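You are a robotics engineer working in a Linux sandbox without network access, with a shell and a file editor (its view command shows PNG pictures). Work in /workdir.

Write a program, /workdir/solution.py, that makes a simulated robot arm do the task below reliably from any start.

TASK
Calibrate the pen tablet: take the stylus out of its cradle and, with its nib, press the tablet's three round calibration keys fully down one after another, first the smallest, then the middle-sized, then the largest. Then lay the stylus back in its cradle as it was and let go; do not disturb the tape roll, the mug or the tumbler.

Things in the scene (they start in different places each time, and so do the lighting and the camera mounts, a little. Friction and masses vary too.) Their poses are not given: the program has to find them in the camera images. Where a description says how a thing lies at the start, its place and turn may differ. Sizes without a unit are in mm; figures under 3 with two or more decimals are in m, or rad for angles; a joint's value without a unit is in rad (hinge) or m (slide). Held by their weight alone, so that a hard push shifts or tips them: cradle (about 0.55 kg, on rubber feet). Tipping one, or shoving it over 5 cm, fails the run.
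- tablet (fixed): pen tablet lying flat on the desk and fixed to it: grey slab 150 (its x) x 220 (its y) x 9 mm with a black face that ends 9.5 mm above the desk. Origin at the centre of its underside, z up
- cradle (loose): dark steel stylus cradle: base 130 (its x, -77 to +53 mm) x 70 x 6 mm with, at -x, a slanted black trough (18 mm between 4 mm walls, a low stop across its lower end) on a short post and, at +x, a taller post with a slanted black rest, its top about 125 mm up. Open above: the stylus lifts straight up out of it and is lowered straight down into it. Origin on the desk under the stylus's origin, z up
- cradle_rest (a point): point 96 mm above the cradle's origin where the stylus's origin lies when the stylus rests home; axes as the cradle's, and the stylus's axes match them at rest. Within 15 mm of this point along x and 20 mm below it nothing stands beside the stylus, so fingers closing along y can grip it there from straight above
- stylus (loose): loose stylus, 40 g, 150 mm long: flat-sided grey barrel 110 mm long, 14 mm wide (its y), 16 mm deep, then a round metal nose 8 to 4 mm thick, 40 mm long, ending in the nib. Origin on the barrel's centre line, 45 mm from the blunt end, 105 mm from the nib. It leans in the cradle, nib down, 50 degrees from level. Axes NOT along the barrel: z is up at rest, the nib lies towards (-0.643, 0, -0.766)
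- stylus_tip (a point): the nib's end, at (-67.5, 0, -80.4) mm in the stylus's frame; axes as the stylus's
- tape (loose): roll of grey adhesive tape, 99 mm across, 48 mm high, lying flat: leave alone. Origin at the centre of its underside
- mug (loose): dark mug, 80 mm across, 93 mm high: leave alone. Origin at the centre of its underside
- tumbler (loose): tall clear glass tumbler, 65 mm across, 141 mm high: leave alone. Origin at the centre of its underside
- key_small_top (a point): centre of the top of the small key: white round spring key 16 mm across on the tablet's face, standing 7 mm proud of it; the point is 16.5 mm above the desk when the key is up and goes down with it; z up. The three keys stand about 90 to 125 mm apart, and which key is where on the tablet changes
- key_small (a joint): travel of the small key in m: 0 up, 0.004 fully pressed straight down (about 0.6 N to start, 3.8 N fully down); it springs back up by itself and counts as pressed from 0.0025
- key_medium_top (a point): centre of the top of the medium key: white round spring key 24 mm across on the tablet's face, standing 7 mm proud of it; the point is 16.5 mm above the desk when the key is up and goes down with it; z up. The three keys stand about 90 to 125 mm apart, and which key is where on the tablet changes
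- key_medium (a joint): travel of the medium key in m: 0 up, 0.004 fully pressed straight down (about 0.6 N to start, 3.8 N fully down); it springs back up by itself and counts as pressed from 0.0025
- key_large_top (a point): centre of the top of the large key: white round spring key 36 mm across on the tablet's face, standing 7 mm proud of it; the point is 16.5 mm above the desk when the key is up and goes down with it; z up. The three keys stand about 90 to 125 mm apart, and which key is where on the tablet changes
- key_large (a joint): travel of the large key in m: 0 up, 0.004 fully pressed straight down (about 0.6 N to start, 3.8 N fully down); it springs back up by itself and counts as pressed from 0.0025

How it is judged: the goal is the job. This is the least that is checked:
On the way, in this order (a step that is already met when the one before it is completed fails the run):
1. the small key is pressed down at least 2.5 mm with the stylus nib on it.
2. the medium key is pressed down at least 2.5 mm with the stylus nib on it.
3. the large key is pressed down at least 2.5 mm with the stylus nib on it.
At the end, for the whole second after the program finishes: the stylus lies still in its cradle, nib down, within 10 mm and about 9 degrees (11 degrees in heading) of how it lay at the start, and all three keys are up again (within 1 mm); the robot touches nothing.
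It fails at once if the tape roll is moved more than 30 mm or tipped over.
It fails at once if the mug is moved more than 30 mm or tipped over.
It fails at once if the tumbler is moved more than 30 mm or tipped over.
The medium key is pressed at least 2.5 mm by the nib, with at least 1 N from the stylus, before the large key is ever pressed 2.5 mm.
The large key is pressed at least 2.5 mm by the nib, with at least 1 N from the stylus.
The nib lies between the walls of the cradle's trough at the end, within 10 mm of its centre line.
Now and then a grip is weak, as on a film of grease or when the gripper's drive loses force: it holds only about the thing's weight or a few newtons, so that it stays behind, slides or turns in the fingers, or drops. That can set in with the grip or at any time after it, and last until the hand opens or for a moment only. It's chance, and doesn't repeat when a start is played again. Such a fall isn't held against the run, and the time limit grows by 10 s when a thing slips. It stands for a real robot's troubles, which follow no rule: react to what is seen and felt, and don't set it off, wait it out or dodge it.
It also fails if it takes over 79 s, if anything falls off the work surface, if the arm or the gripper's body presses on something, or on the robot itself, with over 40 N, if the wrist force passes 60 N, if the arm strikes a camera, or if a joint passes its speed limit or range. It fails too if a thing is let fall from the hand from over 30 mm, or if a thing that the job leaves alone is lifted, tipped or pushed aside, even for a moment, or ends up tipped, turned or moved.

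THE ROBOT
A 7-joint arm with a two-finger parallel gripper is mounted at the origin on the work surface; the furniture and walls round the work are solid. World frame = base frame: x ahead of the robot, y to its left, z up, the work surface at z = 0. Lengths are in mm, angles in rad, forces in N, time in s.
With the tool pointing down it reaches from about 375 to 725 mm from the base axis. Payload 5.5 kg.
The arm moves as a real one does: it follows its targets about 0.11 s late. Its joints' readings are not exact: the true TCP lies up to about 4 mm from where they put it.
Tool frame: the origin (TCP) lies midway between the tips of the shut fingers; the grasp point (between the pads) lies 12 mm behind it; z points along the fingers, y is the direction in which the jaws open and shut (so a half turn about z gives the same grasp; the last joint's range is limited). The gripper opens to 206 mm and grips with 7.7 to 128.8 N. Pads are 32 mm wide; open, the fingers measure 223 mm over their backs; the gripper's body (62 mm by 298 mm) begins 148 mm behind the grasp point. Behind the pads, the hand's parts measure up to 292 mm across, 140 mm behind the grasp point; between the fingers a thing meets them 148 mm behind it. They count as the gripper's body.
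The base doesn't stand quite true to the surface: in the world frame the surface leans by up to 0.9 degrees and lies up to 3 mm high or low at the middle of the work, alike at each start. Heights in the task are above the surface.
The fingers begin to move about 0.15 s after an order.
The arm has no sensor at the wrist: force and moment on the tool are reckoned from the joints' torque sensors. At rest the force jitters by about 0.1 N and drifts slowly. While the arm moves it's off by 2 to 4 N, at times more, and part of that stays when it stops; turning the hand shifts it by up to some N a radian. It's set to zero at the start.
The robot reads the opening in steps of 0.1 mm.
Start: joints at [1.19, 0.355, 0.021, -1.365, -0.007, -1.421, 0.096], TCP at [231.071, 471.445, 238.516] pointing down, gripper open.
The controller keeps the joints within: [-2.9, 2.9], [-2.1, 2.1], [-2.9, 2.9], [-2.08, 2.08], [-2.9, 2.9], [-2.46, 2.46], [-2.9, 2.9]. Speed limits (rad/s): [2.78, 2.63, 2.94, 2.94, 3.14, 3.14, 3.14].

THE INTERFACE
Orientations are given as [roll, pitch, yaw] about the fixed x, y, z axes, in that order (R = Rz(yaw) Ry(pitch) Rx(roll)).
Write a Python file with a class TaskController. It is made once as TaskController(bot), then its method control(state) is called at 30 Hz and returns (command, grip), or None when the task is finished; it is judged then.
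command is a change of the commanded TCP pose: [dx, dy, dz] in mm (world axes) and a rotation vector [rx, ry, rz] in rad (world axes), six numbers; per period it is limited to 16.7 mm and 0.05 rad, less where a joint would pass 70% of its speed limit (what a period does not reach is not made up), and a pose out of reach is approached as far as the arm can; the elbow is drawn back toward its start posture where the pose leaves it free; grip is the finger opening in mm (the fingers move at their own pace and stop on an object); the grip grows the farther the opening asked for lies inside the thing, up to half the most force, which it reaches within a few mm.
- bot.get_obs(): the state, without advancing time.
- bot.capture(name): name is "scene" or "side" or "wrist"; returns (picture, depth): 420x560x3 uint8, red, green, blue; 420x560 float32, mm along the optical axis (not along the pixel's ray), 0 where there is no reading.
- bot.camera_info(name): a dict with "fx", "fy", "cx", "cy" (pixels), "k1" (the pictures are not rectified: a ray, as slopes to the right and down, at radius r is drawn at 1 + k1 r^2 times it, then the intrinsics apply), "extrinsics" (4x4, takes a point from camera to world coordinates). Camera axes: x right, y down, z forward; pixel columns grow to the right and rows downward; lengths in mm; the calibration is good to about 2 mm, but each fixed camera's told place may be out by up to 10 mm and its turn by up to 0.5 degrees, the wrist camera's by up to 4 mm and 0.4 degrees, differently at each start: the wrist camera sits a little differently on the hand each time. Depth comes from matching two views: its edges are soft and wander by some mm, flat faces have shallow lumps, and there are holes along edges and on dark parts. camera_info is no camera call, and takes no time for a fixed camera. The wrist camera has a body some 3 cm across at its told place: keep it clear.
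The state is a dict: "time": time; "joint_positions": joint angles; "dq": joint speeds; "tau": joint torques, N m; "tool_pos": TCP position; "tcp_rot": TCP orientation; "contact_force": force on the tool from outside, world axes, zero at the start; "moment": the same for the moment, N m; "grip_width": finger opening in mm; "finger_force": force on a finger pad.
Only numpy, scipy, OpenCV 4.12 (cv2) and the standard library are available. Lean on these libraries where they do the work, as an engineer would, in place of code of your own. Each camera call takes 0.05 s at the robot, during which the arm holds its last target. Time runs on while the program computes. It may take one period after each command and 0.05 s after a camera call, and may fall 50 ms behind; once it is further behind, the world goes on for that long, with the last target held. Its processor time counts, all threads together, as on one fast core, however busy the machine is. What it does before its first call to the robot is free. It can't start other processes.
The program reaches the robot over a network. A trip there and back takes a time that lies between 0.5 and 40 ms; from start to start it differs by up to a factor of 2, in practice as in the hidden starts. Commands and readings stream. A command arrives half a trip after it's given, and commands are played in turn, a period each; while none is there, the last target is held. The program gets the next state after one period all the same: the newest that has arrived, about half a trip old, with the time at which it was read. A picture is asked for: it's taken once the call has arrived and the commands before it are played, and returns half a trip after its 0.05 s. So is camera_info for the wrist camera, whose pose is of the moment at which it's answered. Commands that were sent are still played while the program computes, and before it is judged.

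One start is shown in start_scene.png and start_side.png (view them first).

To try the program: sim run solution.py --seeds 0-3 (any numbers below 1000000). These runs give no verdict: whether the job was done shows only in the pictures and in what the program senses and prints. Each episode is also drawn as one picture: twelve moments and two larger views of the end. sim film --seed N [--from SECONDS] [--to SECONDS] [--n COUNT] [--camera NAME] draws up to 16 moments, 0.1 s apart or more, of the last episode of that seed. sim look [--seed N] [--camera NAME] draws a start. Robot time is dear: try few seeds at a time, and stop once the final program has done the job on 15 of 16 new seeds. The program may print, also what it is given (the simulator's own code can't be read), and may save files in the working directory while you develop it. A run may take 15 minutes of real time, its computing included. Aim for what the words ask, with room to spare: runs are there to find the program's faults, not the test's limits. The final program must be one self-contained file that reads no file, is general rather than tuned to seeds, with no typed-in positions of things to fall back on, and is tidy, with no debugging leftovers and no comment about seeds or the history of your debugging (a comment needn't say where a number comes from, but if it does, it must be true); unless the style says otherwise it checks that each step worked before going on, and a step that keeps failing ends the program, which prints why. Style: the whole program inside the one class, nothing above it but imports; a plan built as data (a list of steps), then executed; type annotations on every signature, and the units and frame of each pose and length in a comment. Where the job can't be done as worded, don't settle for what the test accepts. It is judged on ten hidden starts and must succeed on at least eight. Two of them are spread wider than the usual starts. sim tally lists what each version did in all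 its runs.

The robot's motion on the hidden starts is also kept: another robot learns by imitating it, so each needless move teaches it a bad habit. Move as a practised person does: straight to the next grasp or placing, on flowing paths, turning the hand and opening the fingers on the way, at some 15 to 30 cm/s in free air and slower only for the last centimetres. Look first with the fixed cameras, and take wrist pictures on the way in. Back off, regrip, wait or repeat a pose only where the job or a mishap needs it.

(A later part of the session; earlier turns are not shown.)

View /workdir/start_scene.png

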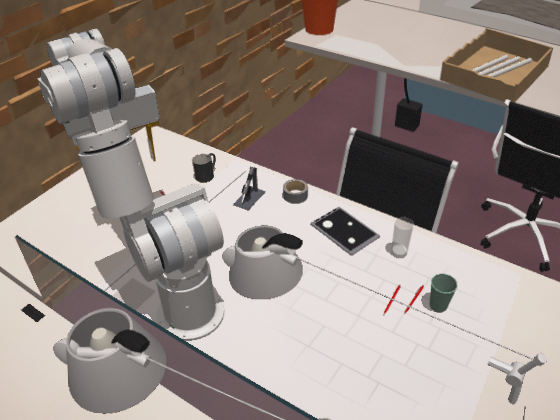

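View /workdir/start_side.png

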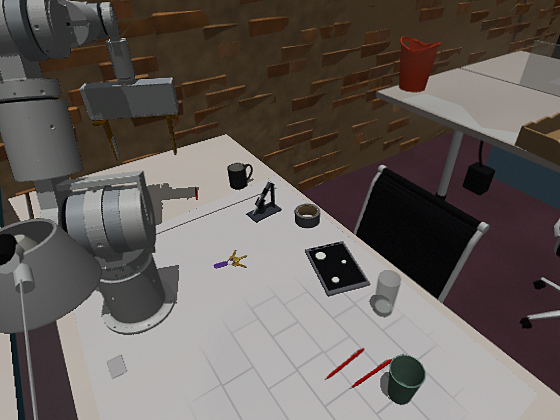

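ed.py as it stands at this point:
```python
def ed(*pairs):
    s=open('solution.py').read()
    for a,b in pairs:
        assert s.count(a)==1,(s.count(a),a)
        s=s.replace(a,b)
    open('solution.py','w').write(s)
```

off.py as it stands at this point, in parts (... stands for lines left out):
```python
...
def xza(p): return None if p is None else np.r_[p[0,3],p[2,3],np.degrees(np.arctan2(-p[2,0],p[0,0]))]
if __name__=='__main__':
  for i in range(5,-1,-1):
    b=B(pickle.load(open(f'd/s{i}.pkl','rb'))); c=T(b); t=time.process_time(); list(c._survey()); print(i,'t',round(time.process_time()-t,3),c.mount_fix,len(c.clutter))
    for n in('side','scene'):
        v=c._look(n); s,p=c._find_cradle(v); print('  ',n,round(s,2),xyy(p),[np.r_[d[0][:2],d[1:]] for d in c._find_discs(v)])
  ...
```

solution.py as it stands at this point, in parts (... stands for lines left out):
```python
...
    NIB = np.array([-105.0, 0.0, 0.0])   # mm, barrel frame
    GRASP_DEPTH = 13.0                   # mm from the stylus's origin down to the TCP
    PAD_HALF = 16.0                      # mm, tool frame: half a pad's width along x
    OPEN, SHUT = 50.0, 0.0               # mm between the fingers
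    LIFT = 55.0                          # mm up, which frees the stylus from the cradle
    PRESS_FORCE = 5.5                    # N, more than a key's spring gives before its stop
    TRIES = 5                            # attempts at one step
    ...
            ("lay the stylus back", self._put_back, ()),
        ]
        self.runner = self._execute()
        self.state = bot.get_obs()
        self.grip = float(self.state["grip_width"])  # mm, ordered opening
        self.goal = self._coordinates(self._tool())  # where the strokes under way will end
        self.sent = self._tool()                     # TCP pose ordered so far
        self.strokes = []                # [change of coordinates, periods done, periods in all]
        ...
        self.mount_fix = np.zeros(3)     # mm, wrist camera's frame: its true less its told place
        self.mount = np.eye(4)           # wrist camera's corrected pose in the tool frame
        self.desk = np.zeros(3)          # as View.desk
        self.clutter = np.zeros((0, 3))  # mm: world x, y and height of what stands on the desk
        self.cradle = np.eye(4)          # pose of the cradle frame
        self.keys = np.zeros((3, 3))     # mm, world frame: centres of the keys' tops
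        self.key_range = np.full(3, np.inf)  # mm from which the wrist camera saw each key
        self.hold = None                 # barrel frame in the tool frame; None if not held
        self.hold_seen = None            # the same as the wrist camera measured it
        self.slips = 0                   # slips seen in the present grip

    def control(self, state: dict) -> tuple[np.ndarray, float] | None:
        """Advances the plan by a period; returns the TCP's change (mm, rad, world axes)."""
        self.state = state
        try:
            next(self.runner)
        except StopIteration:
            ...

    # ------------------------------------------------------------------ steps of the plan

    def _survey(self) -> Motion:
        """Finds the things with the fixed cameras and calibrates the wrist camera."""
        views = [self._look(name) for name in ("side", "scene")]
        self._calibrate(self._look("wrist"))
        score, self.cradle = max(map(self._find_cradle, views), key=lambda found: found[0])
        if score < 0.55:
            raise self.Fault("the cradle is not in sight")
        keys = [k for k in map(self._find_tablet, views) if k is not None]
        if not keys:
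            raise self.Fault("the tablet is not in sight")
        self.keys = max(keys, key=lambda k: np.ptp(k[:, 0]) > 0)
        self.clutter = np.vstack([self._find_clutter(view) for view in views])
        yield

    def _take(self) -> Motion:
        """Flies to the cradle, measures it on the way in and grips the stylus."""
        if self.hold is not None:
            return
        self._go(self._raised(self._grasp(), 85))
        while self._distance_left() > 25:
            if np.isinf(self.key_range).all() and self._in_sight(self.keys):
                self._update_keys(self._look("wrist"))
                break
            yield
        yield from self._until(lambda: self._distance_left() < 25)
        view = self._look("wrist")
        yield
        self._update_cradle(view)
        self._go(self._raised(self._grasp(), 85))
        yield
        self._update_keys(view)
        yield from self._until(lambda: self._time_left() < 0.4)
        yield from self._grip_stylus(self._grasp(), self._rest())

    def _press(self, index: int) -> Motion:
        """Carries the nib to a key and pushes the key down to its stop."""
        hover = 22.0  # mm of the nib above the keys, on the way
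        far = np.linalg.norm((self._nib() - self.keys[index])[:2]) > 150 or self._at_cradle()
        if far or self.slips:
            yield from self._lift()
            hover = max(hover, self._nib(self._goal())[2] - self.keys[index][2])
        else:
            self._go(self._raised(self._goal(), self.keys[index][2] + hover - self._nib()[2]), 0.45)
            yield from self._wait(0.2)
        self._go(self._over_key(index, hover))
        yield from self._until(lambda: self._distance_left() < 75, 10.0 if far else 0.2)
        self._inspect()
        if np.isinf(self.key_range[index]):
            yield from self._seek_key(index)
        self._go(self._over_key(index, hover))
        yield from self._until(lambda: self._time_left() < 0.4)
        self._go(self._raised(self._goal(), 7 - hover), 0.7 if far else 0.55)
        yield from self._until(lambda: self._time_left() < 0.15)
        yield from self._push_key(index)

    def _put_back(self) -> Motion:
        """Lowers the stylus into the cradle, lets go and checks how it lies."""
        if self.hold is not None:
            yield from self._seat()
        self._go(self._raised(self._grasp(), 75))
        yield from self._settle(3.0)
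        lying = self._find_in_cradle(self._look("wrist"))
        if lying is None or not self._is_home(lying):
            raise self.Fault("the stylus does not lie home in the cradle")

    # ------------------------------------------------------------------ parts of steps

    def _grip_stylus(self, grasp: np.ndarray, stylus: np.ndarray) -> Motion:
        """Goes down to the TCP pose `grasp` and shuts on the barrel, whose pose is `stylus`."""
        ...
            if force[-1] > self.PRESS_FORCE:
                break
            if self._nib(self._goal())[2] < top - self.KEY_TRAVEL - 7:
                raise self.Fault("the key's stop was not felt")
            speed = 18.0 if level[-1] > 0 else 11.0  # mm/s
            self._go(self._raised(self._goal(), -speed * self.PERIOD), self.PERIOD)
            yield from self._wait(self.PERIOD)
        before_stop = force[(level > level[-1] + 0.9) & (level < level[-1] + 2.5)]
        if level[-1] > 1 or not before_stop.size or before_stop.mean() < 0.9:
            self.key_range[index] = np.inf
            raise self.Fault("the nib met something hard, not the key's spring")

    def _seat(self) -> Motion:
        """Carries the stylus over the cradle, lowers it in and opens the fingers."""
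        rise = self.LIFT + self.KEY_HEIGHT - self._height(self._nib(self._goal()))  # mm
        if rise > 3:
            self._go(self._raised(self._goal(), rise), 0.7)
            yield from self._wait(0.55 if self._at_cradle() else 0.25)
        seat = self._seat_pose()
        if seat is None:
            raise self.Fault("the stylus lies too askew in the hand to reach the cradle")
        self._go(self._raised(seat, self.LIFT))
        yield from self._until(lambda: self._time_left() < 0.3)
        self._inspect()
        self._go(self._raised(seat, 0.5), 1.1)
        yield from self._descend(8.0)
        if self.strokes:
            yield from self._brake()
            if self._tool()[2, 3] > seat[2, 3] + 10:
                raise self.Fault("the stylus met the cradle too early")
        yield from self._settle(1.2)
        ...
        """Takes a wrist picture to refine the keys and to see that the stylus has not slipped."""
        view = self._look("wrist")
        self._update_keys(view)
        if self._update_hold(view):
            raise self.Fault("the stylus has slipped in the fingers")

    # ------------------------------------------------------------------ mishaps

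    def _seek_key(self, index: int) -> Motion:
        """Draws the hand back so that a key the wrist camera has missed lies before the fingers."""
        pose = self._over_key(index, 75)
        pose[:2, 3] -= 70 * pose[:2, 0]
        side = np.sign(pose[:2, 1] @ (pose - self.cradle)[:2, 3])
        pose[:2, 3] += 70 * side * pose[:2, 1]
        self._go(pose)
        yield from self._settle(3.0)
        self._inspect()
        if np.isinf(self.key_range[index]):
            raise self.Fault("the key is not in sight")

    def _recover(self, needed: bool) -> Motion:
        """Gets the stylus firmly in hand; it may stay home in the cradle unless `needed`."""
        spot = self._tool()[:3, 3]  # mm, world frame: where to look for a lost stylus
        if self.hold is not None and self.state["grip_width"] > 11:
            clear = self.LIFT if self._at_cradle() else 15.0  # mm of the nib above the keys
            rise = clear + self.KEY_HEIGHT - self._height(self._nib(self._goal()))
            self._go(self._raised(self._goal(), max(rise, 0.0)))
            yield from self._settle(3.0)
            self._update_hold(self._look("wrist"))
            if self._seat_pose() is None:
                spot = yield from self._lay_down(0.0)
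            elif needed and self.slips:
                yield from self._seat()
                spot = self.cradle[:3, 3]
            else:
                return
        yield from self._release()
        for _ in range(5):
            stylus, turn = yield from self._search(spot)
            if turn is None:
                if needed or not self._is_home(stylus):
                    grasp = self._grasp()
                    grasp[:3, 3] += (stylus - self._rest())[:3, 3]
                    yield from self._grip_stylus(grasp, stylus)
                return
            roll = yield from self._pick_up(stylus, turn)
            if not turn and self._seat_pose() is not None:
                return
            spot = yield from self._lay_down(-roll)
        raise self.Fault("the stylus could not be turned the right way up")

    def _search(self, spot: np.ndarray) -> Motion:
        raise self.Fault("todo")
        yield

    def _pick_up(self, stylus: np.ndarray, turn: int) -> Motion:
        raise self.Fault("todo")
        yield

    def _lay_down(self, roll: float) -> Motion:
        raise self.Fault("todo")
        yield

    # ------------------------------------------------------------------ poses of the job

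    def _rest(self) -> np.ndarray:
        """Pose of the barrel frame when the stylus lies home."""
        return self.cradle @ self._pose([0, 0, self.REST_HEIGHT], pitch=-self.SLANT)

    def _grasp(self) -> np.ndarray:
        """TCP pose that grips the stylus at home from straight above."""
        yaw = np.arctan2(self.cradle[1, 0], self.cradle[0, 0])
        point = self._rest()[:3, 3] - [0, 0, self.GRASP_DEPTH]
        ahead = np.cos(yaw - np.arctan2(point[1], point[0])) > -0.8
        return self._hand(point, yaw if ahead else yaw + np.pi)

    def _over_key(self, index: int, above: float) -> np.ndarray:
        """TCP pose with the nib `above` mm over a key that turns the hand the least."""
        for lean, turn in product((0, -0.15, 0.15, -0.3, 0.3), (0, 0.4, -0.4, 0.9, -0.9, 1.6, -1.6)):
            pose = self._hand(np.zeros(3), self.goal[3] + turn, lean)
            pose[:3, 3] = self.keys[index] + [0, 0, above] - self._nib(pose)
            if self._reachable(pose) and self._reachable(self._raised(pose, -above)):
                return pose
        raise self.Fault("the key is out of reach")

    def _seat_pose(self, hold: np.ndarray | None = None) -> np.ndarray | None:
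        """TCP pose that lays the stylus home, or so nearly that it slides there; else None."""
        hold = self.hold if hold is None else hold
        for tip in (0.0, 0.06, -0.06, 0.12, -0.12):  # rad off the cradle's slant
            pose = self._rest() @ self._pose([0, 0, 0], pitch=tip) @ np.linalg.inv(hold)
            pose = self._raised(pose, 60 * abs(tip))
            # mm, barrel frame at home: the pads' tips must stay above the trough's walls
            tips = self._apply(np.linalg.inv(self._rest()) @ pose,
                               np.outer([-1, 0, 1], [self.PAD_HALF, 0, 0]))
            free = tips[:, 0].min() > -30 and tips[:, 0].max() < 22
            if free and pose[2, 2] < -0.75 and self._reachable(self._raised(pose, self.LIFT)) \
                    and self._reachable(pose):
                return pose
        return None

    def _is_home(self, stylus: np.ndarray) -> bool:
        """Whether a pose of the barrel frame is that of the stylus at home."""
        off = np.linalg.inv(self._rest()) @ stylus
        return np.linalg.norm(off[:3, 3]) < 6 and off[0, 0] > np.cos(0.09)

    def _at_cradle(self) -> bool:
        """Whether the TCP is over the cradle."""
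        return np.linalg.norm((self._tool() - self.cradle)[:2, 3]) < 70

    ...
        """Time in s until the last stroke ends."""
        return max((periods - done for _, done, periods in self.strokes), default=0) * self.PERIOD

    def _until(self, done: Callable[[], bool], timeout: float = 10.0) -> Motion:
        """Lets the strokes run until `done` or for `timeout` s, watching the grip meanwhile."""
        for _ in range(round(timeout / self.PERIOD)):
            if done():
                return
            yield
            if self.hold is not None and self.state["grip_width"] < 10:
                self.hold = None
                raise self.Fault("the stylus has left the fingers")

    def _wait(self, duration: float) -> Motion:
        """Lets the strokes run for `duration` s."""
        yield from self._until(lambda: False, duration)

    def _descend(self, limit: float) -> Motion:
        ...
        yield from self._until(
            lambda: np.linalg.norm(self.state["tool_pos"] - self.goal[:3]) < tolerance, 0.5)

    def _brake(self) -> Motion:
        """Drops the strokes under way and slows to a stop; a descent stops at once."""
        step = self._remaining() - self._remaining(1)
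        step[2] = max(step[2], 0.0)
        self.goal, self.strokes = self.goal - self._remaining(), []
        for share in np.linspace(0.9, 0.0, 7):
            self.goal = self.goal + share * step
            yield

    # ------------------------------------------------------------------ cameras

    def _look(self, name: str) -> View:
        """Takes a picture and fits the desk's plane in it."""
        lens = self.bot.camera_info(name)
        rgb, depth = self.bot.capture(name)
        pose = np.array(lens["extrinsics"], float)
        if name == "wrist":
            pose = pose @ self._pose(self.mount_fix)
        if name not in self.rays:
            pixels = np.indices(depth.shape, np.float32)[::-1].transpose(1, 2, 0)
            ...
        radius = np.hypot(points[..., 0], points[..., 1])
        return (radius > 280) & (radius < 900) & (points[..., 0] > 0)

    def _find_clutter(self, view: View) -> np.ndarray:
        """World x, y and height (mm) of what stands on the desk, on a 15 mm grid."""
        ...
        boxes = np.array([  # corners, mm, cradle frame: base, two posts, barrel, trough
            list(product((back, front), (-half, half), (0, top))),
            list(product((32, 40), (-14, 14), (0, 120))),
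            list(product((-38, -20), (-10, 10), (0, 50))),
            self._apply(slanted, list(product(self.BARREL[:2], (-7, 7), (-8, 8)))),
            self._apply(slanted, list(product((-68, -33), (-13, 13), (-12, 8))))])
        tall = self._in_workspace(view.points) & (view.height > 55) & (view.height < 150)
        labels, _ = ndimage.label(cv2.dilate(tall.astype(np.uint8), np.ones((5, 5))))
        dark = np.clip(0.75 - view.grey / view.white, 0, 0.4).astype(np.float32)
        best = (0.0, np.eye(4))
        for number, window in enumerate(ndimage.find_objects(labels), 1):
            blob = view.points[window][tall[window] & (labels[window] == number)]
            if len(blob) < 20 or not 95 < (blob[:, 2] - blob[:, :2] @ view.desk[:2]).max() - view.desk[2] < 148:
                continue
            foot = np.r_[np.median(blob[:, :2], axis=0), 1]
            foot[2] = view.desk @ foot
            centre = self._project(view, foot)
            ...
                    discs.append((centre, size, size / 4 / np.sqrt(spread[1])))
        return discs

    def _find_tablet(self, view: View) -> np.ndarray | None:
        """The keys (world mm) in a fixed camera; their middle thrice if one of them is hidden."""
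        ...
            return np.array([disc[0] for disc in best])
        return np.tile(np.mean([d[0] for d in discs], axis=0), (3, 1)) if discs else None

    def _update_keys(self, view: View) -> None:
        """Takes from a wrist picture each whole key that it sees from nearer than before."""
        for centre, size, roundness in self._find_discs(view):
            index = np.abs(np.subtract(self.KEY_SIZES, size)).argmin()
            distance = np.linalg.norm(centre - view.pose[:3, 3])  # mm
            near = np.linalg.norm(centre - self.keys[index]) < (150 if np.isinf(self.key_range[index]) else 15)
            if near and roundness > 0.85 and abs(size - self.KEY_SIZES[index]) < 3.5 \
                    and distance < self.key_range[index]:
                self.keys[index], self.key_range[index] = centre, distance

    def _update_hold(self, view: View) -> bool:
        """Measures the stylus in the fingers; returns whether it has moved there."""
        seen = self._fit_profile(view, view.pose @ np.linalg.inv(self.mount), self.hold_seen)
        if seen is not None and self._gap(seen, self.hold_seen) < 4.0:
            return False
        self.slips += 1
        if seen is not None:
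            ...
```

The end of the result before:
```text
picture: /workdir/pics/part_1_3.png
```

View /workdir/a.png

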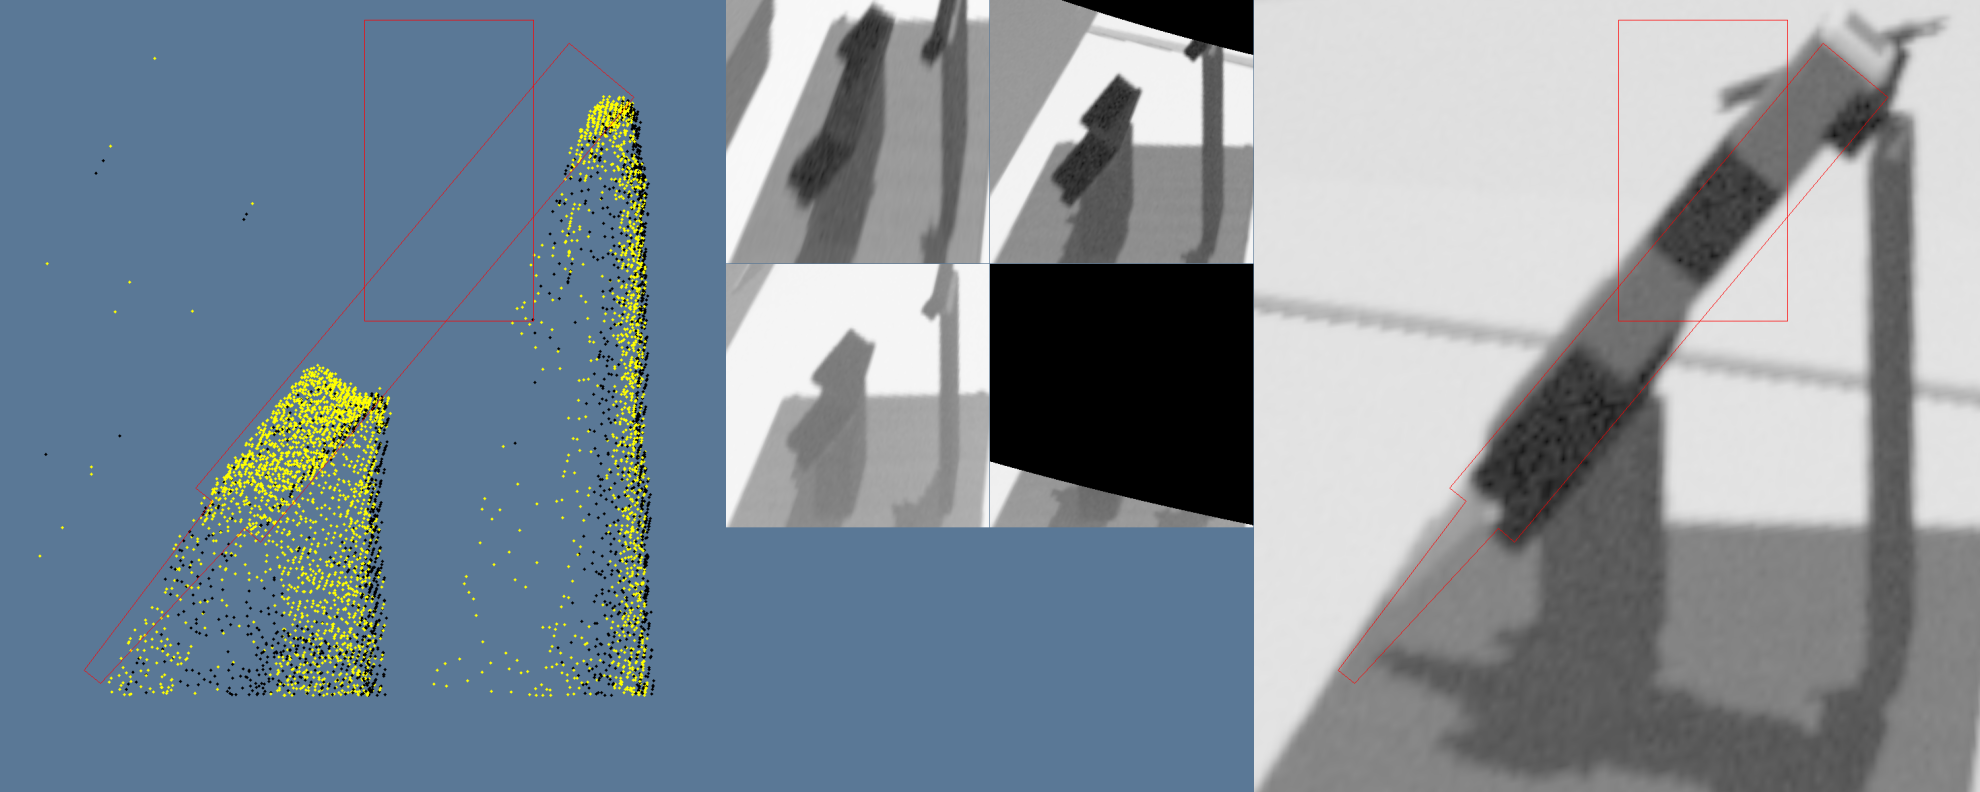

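```bash
cd /workdir; cat >> ed.py <<'E'
import re
def fn(name,new):
    s=open('solution.py').read()
    m=re.search(r'    def '+name+r'\(.*?\n\n(?=    (def |@|# ---))',s,re.S)
    open('solution.py','w').write(s[:m.start()]+(new.strip('\n')+'\n\n' if new else '')+s[m.end():])
E
cat > e1.py <<'E'
from ed import *
fn('_in_sight','')
fn('_survey','''
    def _survey(self) -> Motion:
        """Finds the things with the fixed cameras and calibrates the wrist camera."""
        views = [self._look(name) for name in ("side", "scene")]
        self._calibrate(self._look("wrist"))
        score, self.cradle = max(map(self._find_cradle, views), key=lambda found: found[0])
        if score < 0.45:
            raise self.Fault("the cradle is not in sight")
        keys = max(map(self._find_keys, views), key=len)
        if not len(keys):
            raise self.Fault("the tablet is not in sight")
        self.layout_known = len(keys) == 3
        self.keys[:] = keys if self.layout_known else keys.mean(0)
        self.surveyed = views
        yield
''')
fn('_take','''
    def _take(self) -> Motion:
        """Flies to the cradle, measures it on the way in and grips the stylus."""
        if self.hold is not None:
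            return
        self.grip = self.OPEN
        self._go(self._raised(self._grasp(), 85))
        yield from self._until(lambda: self._distance_left() < 20)
        view = self._look("wrist")
        self._update_cradle(view)
        self._go(self._raised(self._grasp(), 85), 0.6)
        yield
        self._update_keys(view)
        yield from self._until(lambda: self._time_left() < 0.5)
        yield from self._grip_in_cradle(self._rest())
''')
fn('_press','''
    def _press(self, index: int) -> Motion:
        """Carries the nib to a key and pushes the key down to its stop."""
        far = self._at_cradle() or np.linalg.norm((self._nib() - self.keys[index])[:2]) > 150
        hover = self.LIFT if far else 22.0  # mm of the nib above the keys, on the way
        yield from self._lift(hover)
        self._go(self._over_key(index, hover))
        yield from self._wait(0.2)
        self._inspect()
        if far:
            yield from self._until(lambda: self._distance_left() < 40)
            self._inspect()
        if self.key_range[index] > 180:
            yield from self._seek_key(index)
        self._go(self._over_key(index, hover))
        yield from self._until(lambda: self._time_left() < 0.45)
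        self._go(self._raised(self._goal(), 7 - hover), 0.8 if far else 0.6)
        yield from self._until(lambda: self._time_left() < 0.15)
        yield from self._push_key(index)
''')
fn('_put_back','''
    def _put_back(self) -> Motion:
        """Lowers the stylus into the cradle, lets go and checks how it lies."""
        if self.hold is not None:
            yield from self._seat()
        yield from self._withdraw()
        yield from self._settle(3.0)
        lying = self._find_in_cradle(self._look("wrist"))
        if lying is None or not self._is_home(lying):
            raise self.Fault("the stylus does not lie home in the cradle")
''')
fn('_grip_stylus','''
    def _grip_in_cradle(self, stylus: np.ndarray) -> Motion:
        """Goes down round the barrel, whose pose in the cradle is `stylus`, and grips it."""
        grasp = self._pose((stylus - self._rest())[:3, 3]) @ self._grasp()
        self._go(grasp, 1.0)
        yield from self._settle(2.5)
        yield from self._shut(stylus)

    def _shut(self, stylus: np.ndarray) -> Motion:
        """Shuts the fingers on the barrel, whose pose is `stylus`, and notes how it is held."""
        self.grip = self.SHUT
        yield from self._wait(0.25)
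        yield from self._until(lambda: self.state["finger_force"] > 30, 0.6)
        if not 11 < self.state["grip_width"] < 24:
            raise self.Fault("the fingers did not shut on the barrel")
        self.hold, self.slipped = np.linalg.inv(self._tool()) @ stylus, False
        self.hold[1, 3] = 0.0
        view = self._look("wrist")
        seen = self._fit_profile(view, view.pose @ np.linalg.inv(self.mount), self.hold)
        if seen is not None and self._gap(seen, self.hold) > 7 and self._height(stylus[:3, 3]) > 50:
            self.hold = seen
        self.hold_seen = self.hold if seen is None or self._gap(seen, self.hold) > 7 else seen
''')
fn('_lift','''
    def _lift(self, hover: float) -> Motion:
        """Starts raising the nib to `hover` mm above key height; ends once it is free to travel."""
        rise = hover + self.KEY_HEIGHT - self._height(self._nib(self._goal()))  # mm
        if rise > 3:
            self._go(self._raised(self._goal(), rise))
            yield from self._wait(0.42 if self._at_cradle() else 0.2)

    def _withdraw(self) -> Motion:
        """Starts raising the empty hand above the things; ends once it is nearly there."""
        rise = self.CLEAR_HEIGHT - self._height(self.goal)  # mm
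        if rise > 3:
            self._go(self._raised(self._goal(), rise))
            yield from self._until(lambda: self._distance_left() < 12)
''')
fn('_seat','''
    def _seat(self) -> Motion:
        """Carries the stylus over the cradle, lowers it in and opens the fingers."""
        yield from self._lift(self.LIFT)
        for last in (False, False, True):  # follows a stylus that keeps creeping in the fingers
            seat = self._seat_pose(self.hold)
            if seat is None:
                raise self.Fault("the stylus lies too askew in the hand for the cradle")
            self._go(self._raised(seat, self.LIFT))
            yield from self._until(lambda: self._time_left() < 0.3)
            if last or not self._update_hold(self._look("wrist")):
                break
        yield from self._touch_down(seat, 12.0 if self.slipped else 6.0)
        if self._tool()[2, 3] > seat[2, 3] + 10:
            raise self.Fault("the stylus met the cradle too early")
        yield from self._release(self.OPEN)
''')
fn('_release','''
    def _release(self, opening: float) -> Motion:
        """Opens the fingers to `opening` mm; ends once they are off the barrel."""
        self.hold, self.grip = None, opening
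        yield from self._until(lambda: self.state["grip_width"] > min(opening - 3, 26), 1.5)
''')
fn('_seek_key','''
    def _seek_key(self, index: int) -> Motion:
        """Draws the hand back so that a key the wrist camera has missed lies before the fingers."""
        pose = self._over_key(index, self.LIFT)
        pose[:2, 3] += 70 * np.sign(pose[:2, 1] @ (pose - self.cradle)[:2, 3]) * pose[:2, 1]
        pose[:2, 3] -= 40 * pose[:2, 0]
        self._go(pose)
        yield from self._settle(3.0)
        self._inspect()
        if self.key_range[index] > 180:
            raise self.Fault("the key is not in sight")
''')
fn('_recover','''
    def _recover(self, needed: bool) -> Motion:
        """Gets the stylus firmly in hand; it may stay home in the cradle unless `needed`."""
        spot = self._tool()[:3, 3]  # mm, world frame: where to look for a lost stylus
        if self.hold is not None:
            yield from self._lift(self.LIFT if self._at_cradle() else 22.0)
            yield from self._until(lambda: not self.strokes)
            self._update_hold(self._look("wrist"))
            if self._seat_pose(self.hold) is None:
                spot = yield from self._lay_down(0.0)
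            elif needed and self.slipped:
                yield from self._seat()
                spot = self.cradle[:3, 3]
            else:
                return
        for _ in range(6):
            stylus, upright = yield from self._search(spot)
            if self._gap(stylus, self._rest()) < 30:
                if needed or not self._is_home(stylus):
                    yield from self._grip_in_cradle(self._rest() if self._is_home(stylus) else stylus)
                return
            rolled = yield from self._pick_up(stylus, upright)
            if upright and self._seat_pose(self.hold) is not None:
                return
            spot = yield from self._lay_down(self.TURN_OVER if rolled else 0.0)
        raise self.Fault("the stylus could not be turned the right way up")
''')
fn('_search','''
    def _search(self, spot: np.ndarray) -> Motion:
        """Looks round a world point (mm); returns the barrel's pose and whether its button is up."""
        if self._at_cradle() or self.grip == self.SHUT:
            yield from self._release(self.OPEN)
        yield from self._withdraw()
        bearing = np.arctan2(spot[1], spot[0])
        yaw = np.clip(self.goal[3], bearing - 2.2, bearing + 2.2)
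        above = self._pose([spot[0], spot[1], self.CLEAR_HEIGHT], yaw)
        posts = [self._hand(self._apply(above, [x, y, 0]), yaw)
                 for x, y in ((-75, 0), (-130, 90), (-130, -90), (60, 0))]
        for post in posts:
            radius = np.linalg.norm(post[:2, 3])
            post[:2, 3] *= np.clip(radius, 380, 720) / radius
        over_cradle = self._raised(self._grasp(), 80)
        posts.insert(0 if np.linalg.norm((spot - self.cradle[:3, 3])[:2]) < 100 else 3, over_cradle)
        for post in posts:
            self._go(post)
            yield from self._settle(6.0)
            view = self._look("wrist")
            if post is over_cradle:
                self.grip = self.OPEN
                self._update_cradle(view)
                self._go(self._raised(self._grasp(), 80))
                stylus = self._find_in_cradle(view)
                if stylus is not None and self._gap(stylus, self._rest()) < 30:
                    return stylus, True
            found = self._find_fallen(view)
            if found is not None:
                self.desk, self.ground = view.desk, view.points[view.height < 135]
                return found
        raise self.Fault("the stylus is not in sight")
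''')
fn('_pick_up','''
    def _pick_up(self, stylus: np.ndarray, upright: bool) -> Motion:
        """Grips the fallen stylus; returns whether by its edges, for turning it over.

        If it is the right way up, the hand leans over its blunt end, as it does in the cradle.
        Where there is no room to lean or to roll the hand, the grip is from straight above.
        """
        ground = self._apply(np.linalg.inv(stylus), self.ground)  # mm, barrel frame
        beside = ground[(np.abs(ground[:, 1]) > 13) & (np.abs(ground[:, 1]) < 27)]
        tilts = [(0.8, 0.0), (0.65, 0.0), (0.5, 0.0)] if upright else [(0.0, -self.EDGE_ROLL)]
        for (lean, roll), x, flip in product(tilts + [(0.0, 0.0)], (-10, -22, 2, -36, 16), (0, np.pi)):
            under = beside[np.abs(beside[:, 0] - x - 14 * lean) < 18, 2]
            floor = max(-7.5, np.percentile(under, 90) - 2 if under.size else -7.5)  # mm, barrel z
            z = floor + 1.5 + self.PAD_HALF * np.sin(lean) + (self.AJAR / 2 + 7) * abs(np.sin(roll))
            grasp = stylus @ self._pose([x, 0, 0], roll=roll) @ self._hand([0, 0, z / np.cos(roll)], 0, lean) \\
                @ self._pose([0, 0, 0], flip)
            useful = not lean or self._seat_pose(np.linalg.inv(grasp) @ stylus) is not None
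            if floor < (-4 if lean or roll else 2) and useful and self._has_room(grasp):
                break
        else:
            raise self.Fault("the fallen stylus cannot be reached")
        self.grip = self.AJAR
        self._go(self._raised(grasp, self.CLEAR_HEIGHT - 20))
        yield from self._until(lambda: self._time_left() < 0.5)
        yield from self._touch_down(grasp, 8.0)
        yield from self._shut(stylus)
        self._go(self._raised(self._goal(), 45 if roll else self.CLEAR_HEIGHT - 20))
        yield from self._until(lambda: self._time_left() < 0.25)
        if not roll:
            self._update_hold(self._look("wrist"), 0.0)
            self.slipped = False
        if lean:  # turns the hand while the stylus is high enough to swing nib down
            self._go(self._hand(self.goal[:3] + [0, 0, 60], np.arctan2(self.goal[1], self.goal[0])))
            yield from self._until(lambda: self._time_left() < 0.5)
        return roll != 0
''')
fn('_lay_down','''
    def _lay_down(self, roll: float) -> Motion:
        """Lays the stylus on bare desk, rolled about its length; returns where (world mm)."""
        place, pose = self._free_place(roll)
        if np.linalg.norm((pose - self._goal())[:2, 3]) > 60 or not roll:
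            yield from self._withdraw()
        self._go(self._raised(pose, max(self.goal[2] - pose[2, 3], 45)))
        yield from self._until(lambda: self._time_left() < 0.4)
        yield from self._touch_down(pose, 10.0)
        arm = self._apply(self._goal(), [0, 0, -self.GRASP_DEPTH]) - self._nib(self._goal())
        length = np.linalg.norm(arm)                                                  # mm
        spare = self._height(self.goal) - self.PAD_HALF * abs(pose[2, 0]) - 5  # mm below the pads
        if spare > 10 and not roll:  # the nib stays down while the barrel swivels in a light grip
            self.grip = self.state["grip_width"]
            yield from self._wait(0.3)
            start, out = self._goal(), arm[:2] / np.linalg.norm(arm[:2])
            for angle in np.linspace(*np.arcsin([arm[2] / length, (arm[2] - spare) / length]), 7)[1:]:
                self._go(self._pose(length * np.r_[out * np.cos(angle), np.sin(angle)] - arm) @ start, 0.6)
                yield from self._wait(0.3)
            yield from self._settle(2.0)
        yield from self._release(self.state["grip_width"] + 8 if roll else self.AJAR)
        return place

    def _free_place(self, roll: float) -> tuple[np.ndarray, np.ndarray]:
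        """The nearest good place (world mm) to lay the stylus, and the TCP pose that does it."""
        now = self._tool() @ self.hold
        heading = self.goal[3] + (0 if self.hold[0, 0] - self.hold[2, 2] > 0 else np.pi)
        places = [self._pose(np.r_[radius * np.cos(bearing), radius * np.sin(bearing), 0], bearing + turn)
                  for radius, bearing, turn in product((430, 500, 570), np.arange(-1.0, 1.2, 0.12),
                                                       (0, 0.7, -0.7, 1.4, -1.4))]
        places.append(self._pose(now[:3, 3], heading))
        places.sort(key=lambda p: np.linalg.norm((p - now)[:2, 3])
                    - 100 * (p[:2, 0] @ [np.cos(heading), np.sin(heading)]))
        slope = np.arctan2(-self.hold[2, 0], -self.hold[2, 2])  # rad from level, hand upright
        slope = 0.0 if roll else max(0.0, slope - 0.7)
        for place in places:
            place[2, 3] += 8 - self._height(place[:3, 3])
            x, y, _ = self._apply(np.linalg.inv(place), self._clutter()).T
            if np.any((x > -130) & (x < 70) & (np.abs(y) < 50)):
                continue
            laid = self._raised(place, 7 if roll else 0) @ self._pose(self.NIB, pitch=-slope) \\
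                @ self._pose(-self.NIB, roll=roll)
            pose = laid @ np.linalg.inv(self.hold)
            regrips = (place @ self._hand([-10, 0, 0], 0, *tilt) for tilt in ((0.8, 0), (0, -self.EDGE_ROLL)))
            if self._has_room(pose) and all(map(self._has_room, regrips)):
                return place[:3, 3], pose
        raise self.Fault("there is no room to lay the stylus down")
''')
fn('_seat_pose','''
    def _seat_pose(self, hold: np.ndarray) -> np.ndarray | None:
        """TCP pose that lays a stylus so held home, or so nearly that it slides there; else None."""
        corners = self._apply(self.cradle, [[-24, 0, 76], [-13, 0, 69], [24, 0, 118], [32, 0, 126]])
        for tip in (0.0, 0.06, -0.06, 0.12, -0.12):  # rad off the cradle's slant
            pose = self._rest() @ self._pose([1, 0, 0], pitch=tip) @ np.linalg.inv(hold)
            pose = self._raised(pose, 60 * abs(tip))
            x, _, z = self._apply(np.linalg.inv(pose), corners).T  # of the walls, mm, tool frame
            free = np.all((np.abs(x) > self.PAD_HALF + 1) | (z > 2))
            if free and pose[2, 2] < -0.75 and self._reachable(pose) \\
                    and self._reachable(self._raised(pose, self.LIFT)):
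                return pose
        return None

    def _has_room(self, pose: np.ndarray) -> bool:
        """Whether the hand's body and camera can come straight down to a TCP pose."""
        for rise in (0, 45, 90, 135):  # mm
            x, y, z = self._apply(np.linalg.inv(self._raised(pose, rise)), self._clutter()).T
            body = (np.abs(x) < 55) & (np.abs(y) < 172) & (z < -132)
            camera = (x > -75) & (x < 125) & (np.abs(y) < 75) & (z < -215)
            if np.any((body | camera) & (self._clutter()[:, 2] > 0)):
                return False
        return self._reachable(pose) and self._reachable(self._raised(pose, 140))
''')
fn('_until','''
    def _until(self, done: Callable[[], bool], timeout: float = 10.0) -> Motion:
        """Lets the strokes run until `done` or for `timeout` s, watching grip and force."""
        for _ in range(round(timeout / self.PERIOD)):
            if done():
                return
            yield
            if self.hold is not None and self.state["grip_width"] < 10:
                self.hold = None
                raise self.Fault("the stylus has left the fingers")
            if np.linalg.norm(self.state["contact_force"]) > self.BUMP_FORCE:
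                raise self.Fault("the hand has run into something")
''')
fn('_descend','''
    def _touch_down(self, pose: np.ndarray, slow: float) -> Motion:
        """Goes down to a TCP pose, creeping for the last `slow` mm; stops short at a touch."""
        drop = np.linalg.norm(self.goal[:3] - pose[:3, 3])  # mm
        self._go(self._raised(pose, slow), np.sqrt(drop / 90))
        yield from self._until(lambda: self._time_left() < 0.1)
        forces = []  # N, upward
        while self._tool()[2, 3] > pose[2, 3] + 1 and len(forces) < 60:
            forces.append(self.state["contact_force"][2])
            if forces[-1] > np.median(forces) + 4:
                self.goal[2] = self._tool()[2, 3] + 0.7
                break
            self.goal[2] = max(pose[2, 3], self.goal[2] - 16 * self.PERIOD)
            yield from self._wait(self.PERIOD)
''')
fn('_brake','''
    def _brake(self) -> Motion:
        """Drops the strokes under way and slows to a stop; gives way if the hand is pressing."""
        step = self._remaining() - self._remaining(1)
        step[2] = max(step[2], 0.0)
        self.goal, self.strokes = self.goal - self._remaining(), []
        force = self.state["contact_force"]
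        if np.linalg.norm(force) > self.BUMP_FORCE:
            back = self.state["tool_pos"] + 4 * force / np.linalg.norm(force) - self.goal[:3]
            step = np.r_[back / 3.15, 0, 0, 0]
        for share in np.linspace(0.9, 0.0, 7):
            self.goal = self.goal + share * step
            yield
''')
fn('_find_clutter','''
    def _clutter(self) -> np.ndarray:
        """World x, y and height (mm, 12 mm grid) of what the fixed cameras saw on the desk."""
        if self.clutter is None:
            cells = []
            for view in self.surveyed:
                near = self._in_workspace(view.points) & (view.height > -20) & (view.height < 170)
                tall = ndimage.binary_opening(near & (view.height > 28), np.ones((2, 2)))
                flat = near & (view.height < 28) & (view.rgb.min(2) < 0.3 * view.white)
                cells.append(np.c_[view.points[tall | flat][:, :2], (view.height * tall)[tall | flat]])
            self.clutter = 12 * np.unique(np.rint(np.vstack(cells) / 12), axis=0)
        return self.clutter
''')
fn('_find_tablet','''
    def _find_keys(self, view: View) -> np.ndarray:
        """The keys (world mm) that a fixed camera sees, from small to large."""
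        discs = sorted((d for d in self._find_discs(view) if d[2] > 0.65), key=lambda d: d[1])
        triples = [t for t in combinations(discs, 3)
                   if all(70 < np.linalg.norm(a[0] - b[0]) < 150 for a, b in combinations(t, 2))]
        best = min(triples, key=lambda t: sum(abs(d[1] - s) for d, s in zip(t, self.KEY_SIZES)),
                   default=discs[-2:])
        return np.array([disc[0] for disc in best])
''')
fn('_update_keys','''
    def _update_keys(self, view: View) -> None:
        """Takes each whole key from a wrist picture; hidden ones follow by the keys' layout."""
        shifts = {}  # mm, world axes
        for centre, size, roundness in self._find_discs(view):
            index = np.abs(np.subtract(self.KEY_SIZES, size)).argmin()
            near = np.linalg.norm(centre - self.keys[index]) < (40 if self.layout_known else 150)
            if near and roundness > 0.85 and -1.5 < size - self.KEY_SIZES[index] < 2.5:
                shifts[index] = centre - self.keys[index]
        for index in range(3):
            if index in shifts or (shifts and self.layout_known):
                self.keys[index] += shifts.get(index, np.mean(list(shifts.values()), axis=0))
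                if self.hold is not None:
                    self.key_range[index] = np.linalg.norm((self.keys[index] - self._nib())[:2])
''')
fn('_update_hold','''
    def _update_hold(self, view: View, noise: float = 4.0) -> bool:
        """Measures the stylus in the fingers; returns whether it has moved by over `noise` mm."""
        seen = self._fit_profile(view, view.pose @ np.linalg.inv(self.mount), self.hold_seen)
        if seen is not None and self._gap(seen, self.hold_seen) < noise:
            return False
        if seen is not None:
            self.hold, self.hold_seen = self.hold @ np.linalg.inv(self.hold_seen) @ seen, seen
        self.slipped = True
        return True

    def _find_fallen(self, view: View) -> tuple[np.ndarray, bool] | None:
        """A lying stylus in a wrist picture: its barrel's pose, z up, and whether the button is up."""
        height = np.nan_to_num(view.height, nan=-50.0)
        height = np.where(height > -50, height, cv2.morphologyEx(height, cv2.MORPH_CLOSE, np.ones((9, 9))))
        ridge = cv2.morphologyEx(np.maximum(height, 0), cv2.MORPH_TOPHAT, np.ones((21, 21)))
        plain = np.ptp(view.rgb, axis=2) < 0.3 * view.grey + 15
        crest = (ridge > 7.5) & (view.height > 10) & (view.height < 110) & plain \\
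            & (height > cv2.dilate(height, np.ones((3, 3))) - 3.5)
        points, best = view.points[crest].astype(float), (0.35, None)
        random = np.random.default_rng(0)
        for _ in range(6):  # the straight ridges, longest first
            if len(points) < 100:
                break
            one, two = points[random.integers(len(points), size=(2, 1500))]
            spans = np.linalg.norm(two - one, axis=1)
            pairs = np.flatnonzero((spans > 40) & (spans < 110))[:150]
            if not pairs.size:
                break
            axes, offsets = (two - one)[pairs] / spans[pairs, None], points - (one + two)[pairs, None] / 2
            along = np.einsum("kni,ki->kn", offsets, axes)
            close = ((offsets ** 2).sum(2) - along ** 2 < 81) & (np.abs(along) < 90)
            close = close[close.sum(1).argmax()]
            line, points = points[close], points[~close]
            axis = np.linalg.svd(line - line.mean(0), full_matrices=False)[2][0]
            for x, y, z in (axis, -axis):
                top = self._pose(line.mean(0), np.arctan2(y, x), -np.arcsin(z))
                best = max(best, self._match_barrel(view, top, line), key=lambda found: found[0])
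        return best[1]

    def _match_barrel(self, view: View, top: np.ndarray, line: np.ndarray) -> tuple[float, Any]:
        """Slides the barrel's dark band and length along a ridge (world mm), the x axis of `top`.

        Returns the score, and the barrel's pose with whether its button shows.
        """
        steps = np.arange(-110.0, 111.0)  # mm along the ridge
        lanes = np.stack(np.meshgrid(steps, np.arange(-4.0, 5.0), 0.0), -1)[:, :, 0]
        grey = np.log(np.nan_to_num(self._sample(view, view.grey, self._apply(top, lanes))) + 5)
        filled = np.histogram(self._apply(np.linalg.inv(top), line)[:, 0], np.r_[steps, 111])[0]
        filled = np.minimum(ndimage.uniform_filter1d(filled.astype(float), 5) * 160 / len(line), 1)
        shade, best = np.median(grey, axis=0), (0.0, None)
        for k in range(75, 150):  # index of the stylus's origin
            barrel = min(shade[k - 24:k - 13].mean(), shade[k + 14:k + 25].mean())
            extent = np.r_[filled[k - 63:k - 12], filled[k + 12:k + 43]].mean() - filled[k + 50:k + 63].mean()
            score = (barrel - shade[k - 11:k + 12].mean()) * extent
            if extent > 0.6 and score > best[0]:
                button = (grey[2:7, k - 40:k - 28].mean(1) - grey[2:7, k - 23:k - 15].mean(1)).max() > 0.35
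                best = (score, (top @ self._pose([steps[k], 0, -7]), bool(button)))
        return best
''')
ed(("""    OPEN, SHUT = 50.0, 0.0               # mm between the fingers
    LIFT = 55.0 ""","""    OPEN, AJAR, SHUT = 50.0, 30.0, 0.0   # mm between the fingers
    CLEAR_HEIGHT = 160.0                 # mm above the desk at which the TCP passes all things
    EDGE_ROLL = 0.35                     # rad of the hand off upright, to grip the barrel's edges
    TURN_OVER = 1.08                     # rad of roll after which the barrel tips to its next face
    BUMP_FORCE = 28.0                    # N, more than any touch that the job needs
    LIFT = 60.0 """),
("""        self.clutter = np.zeros((0, 3))  # mm: world x, y and height of what stands on the desk
""","""        self.surveyed = []               # the fixed cameras' views
        self.clutter = None              # kept by _clutter
"""),
("""  # mm from which the wrist camera saw each key
""","""  # mm from the nib to each key when last measured
        self.layout_known = False        # whether the keys' places among each other are known
"""),
("self.slips = 0                   # slips seen in the present grip","self.slipped = False             # whether it has slipped in the present grip"),
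("        self.state = bot.get_obs()\n","        self.state = bot.get_obs()\n        self.velocity = np.zeros(3)      # mm/s of the TCP, world axes\n"),
("        self.state = state\n","""        elapsed = max(state["time"] - self.state["time"], self.PERIOD)
        self.velocity = (state["tool_pos"] - self.state["tool_pos"]) / elapsed
        self.state = state
"""),
("""        if name == "wrist":
            pose = pose @ self._pose(self.mount_fix)""","""        if name == "wrist":  # the picture is taken a network trip, some 7 ms, after the pose is told
            pose = self._pose(0.007 * self.velocity) @ pose @ self._pose(self.mount_fix)"""),
("""            self.key_range[index] = np.inf
""","""            self.key_range[index], self.layout_known = np.inf, False
"""),
("""                raise self.Fault("the key's stop was not felt")
            speed = 18.0 if level[-1] > 0 else 11.0  # mm/s
            self._go(self._raised(self._goal(), -speed * self.PERIOD), self.PERIOD)
""","""                raise self.Fault("the key's stop was not felt")
            self.goal[2] -= (18.0 if level[-1] > 0 else 11.0) * self.PERIOD  # mm/s
"""),
("""            foot = np.r_[np.median""","""            red, green, _ = np.median(view.rgb[window][inside], axis=0)
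            if abs(red - green) > 0.12 * green + 6:
                continue
            foot = np.r_[np.median"""),
("""            blob = view.points[window][tall[window] & (labels[window] == number)]
            if len(blob) < 20 or not 95 < (blob[:, 2] - blob[:, :2] @ view.desk[:2]).max() - view.desk[2] < 148:""",
"""            inside = tall[window] & (labels[window] == number)
            blob = view.points[window][inside]
            if len(blob) < 20 or not 95 < view.height[window][inside].max() < 148:"""),
("product((-38, -20), (-10, 10), (0, 50))","product((-32, -10), (-10, 10), (0, 65))"),
("product((-68, -33), (-13, 13), (-12, 8))","product((-68, -30), (-13, 13), (-12, 5))"),
)
E
python3 e1.py; sed -i 's/,len(c.clutter))/,len(c._clutter()))/' off.py;  OMP_NUM_THREADS=1 python3 off.py | cut -c1-50 | head -18
cat > v7.py <<'E'
from off import *
from scipy import ndimage
for i in range(6):
    b=B(pickle.load(open(f'd/s{i}.pkl','rb'))); c=T(b)
    for n in ('side','scene'):
        v=c._look(n); tall=c._in_workspace(v.points)&(v.height>55)&(v.height<150); L,N=ndimage.label(cv2.dilate(tall.astype(np.uint8),np.ones((5,5))))
        print(i,n,[np.r_[np.median(v.points[m][:,:2],0),v.height[m].max(),m.sum(),np.median(v.rgb[m],0)].astype(int).tolist() for j in range(1,N+1) if (m:=tall&(L==j)).sum()>20])
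E
python3 v7.py
```

```text
5 t 0.179 [0.15 3.73 0.  ] 1781
   side 0.75 [518.93 -62.38   5.53 -15.  ] [array(
   scene 0.65 [ 495.52 -640.28   -9.19 -172.5 ] [a
4 t 0.201 [1.36 2.08 0.  ] 1753
   side 0.82 [557.97 209.09   2.78 -15.  ] [array(
   scene 0.84 [545.89 218.26   5.33  -7.5 ] [array
3 t 0.219 [1.43 0.08 0.  ] 1811
   side 0.62 [ 562.   -145.36   -4.95  -15.  ] [ar
   scene 0.62 [ 491.63 -643.38   -5.05 -172.5 ] [a
2 t 0.181 [ 0.15 -2.02  0.  ] 1858
   side 0.61 [619.55 216.25   5.05 -15.  ] [array(
   scene 0.64 [597.72 212.17   9.69 -22.5 ] [array
1 t 0.171 [ 3.94 -0.77  0.  ] 1705
   side 0.72 [ 595.07 -106.26   -4.06    0.  ] [ar
   scene 0.6 [ 494.79 -639.81   -1.42 -172.5 ] [ar
0 t 0.2 [ 0.88 -1.98  0.  ] 1676
   side 0.88 [487.92 218.53  -3.68   7.5 ] [array(
   scene 0.87 [491.65 213.08  10.24   7.5 ] [array
0 side [[649, 504, 80, 156, 75, 75, 70], [487, 218, 122, 121, 26, 29, 29], [890, -80, 90, 72, 8, 9, 9], [597, -480, 133, 648, 124, 130, 126], [464, -645, 105, 908, 38, 52, 45]]
0 scene [[645, 477, 77, 132, 81, 75, 73], [880, -135, 88, 126, 49, 46, 46], [505, 213, 108, 105, 89, 85, 84], [586, -485, 129, 386, 185, 182, 177], [467, -652, 97, 515, 100, 110, 102], [322, -720, 147, 27, 231, 226, 224]]
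1 side [[617, 456, 84, 193, 57, 54, 47], [607, -108, 129, 174, 33, 35, 35], [581, -451, 132, 626, 128, 127, 120], [470, -653, 104, 798, 37, 49, 41]]
1 scene [[607, 461, 85, 248, 81, 75, 69], [889, -85, 103, 93, 34, 33, 32], [608, -96, 115, 132, 76, 76, 74], [572, -443, 132, 416, 196, 187, 173], [471, -649, 103, 555, 84, 99, 84]]
2 side [[606, 438, 83, 210, 21, 22, 22], [623, 222, 119, 94, 27, 29, 28], [592, -391, 138, 605, 146, 152, 149], [483, -640, 107, 812, 44, 61, 53]]
2 scene [[591, 450, 88, 254, 110, 105, 99], [883, -105, 119, 169, 33, 32, 33], [615, 220, 118, 119, 74, 73, 72], [575, -386, 129, 440, 188, 183, 178], [467, -636, 100, 506, 80, 97, 86]]
3 side [[629, 419, 87, 206, 50, 47, 45], [565, -147, 125, 145, 18, 18, 20], [610, -459, 134, 621, 114, 116, 113], [474, -650, 106, 829, 35, 48, 41]]
3 scene [[614, 412, 90, 244, 46, 45, 46], [573, -134, 118, 150, 82, 81, 84], [608, -450, 130, 385, 174, 172, 167], [307, -360, 145, 24, 235, 230, 229], [468, -646, 99, 537, 79, 96, 85], [320, -633, 141, 21, 232, 227, 226]]
4 side [[584, 472, 84, 177, 60, 60, 55], [564, 212, 122, 83, 37, 37, 38], [888, -113, 85, 60, 14, 14, 14], [638, -425, 133, 541, 105, 110, 107], [467, -652, 102, 830, 44, 54, 48]]
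4 scene [[572, 476, 89, 270, 118, 112, 103], [884, -103, 148, 311, 44, 41, 41], [557, 222, 115, 100, 89, 84, 85], [629, -415, 132, 478, 167, 164, 157], [461, -648, 103, 518, 85, 97, 87]]
5 side [[637, 461, 90, 202, 23, 22, 21], [892, -83, 95, 42, 5, 5, 5], [527, -62, 127, 157, 26, 26, 25], [591, -419, 137, 608, 126, 126, 125], [470, -646, 106, 809, 35, 47, 38]]
5 scene [[639, 467, 92, 250, 89, 84, 77], [535, -57, 116, 117, 79, 75, 73], [598, -411, 126, 376, 169, 166, 161], [470, -646, 105, 562, 69, 82, 71]]
```

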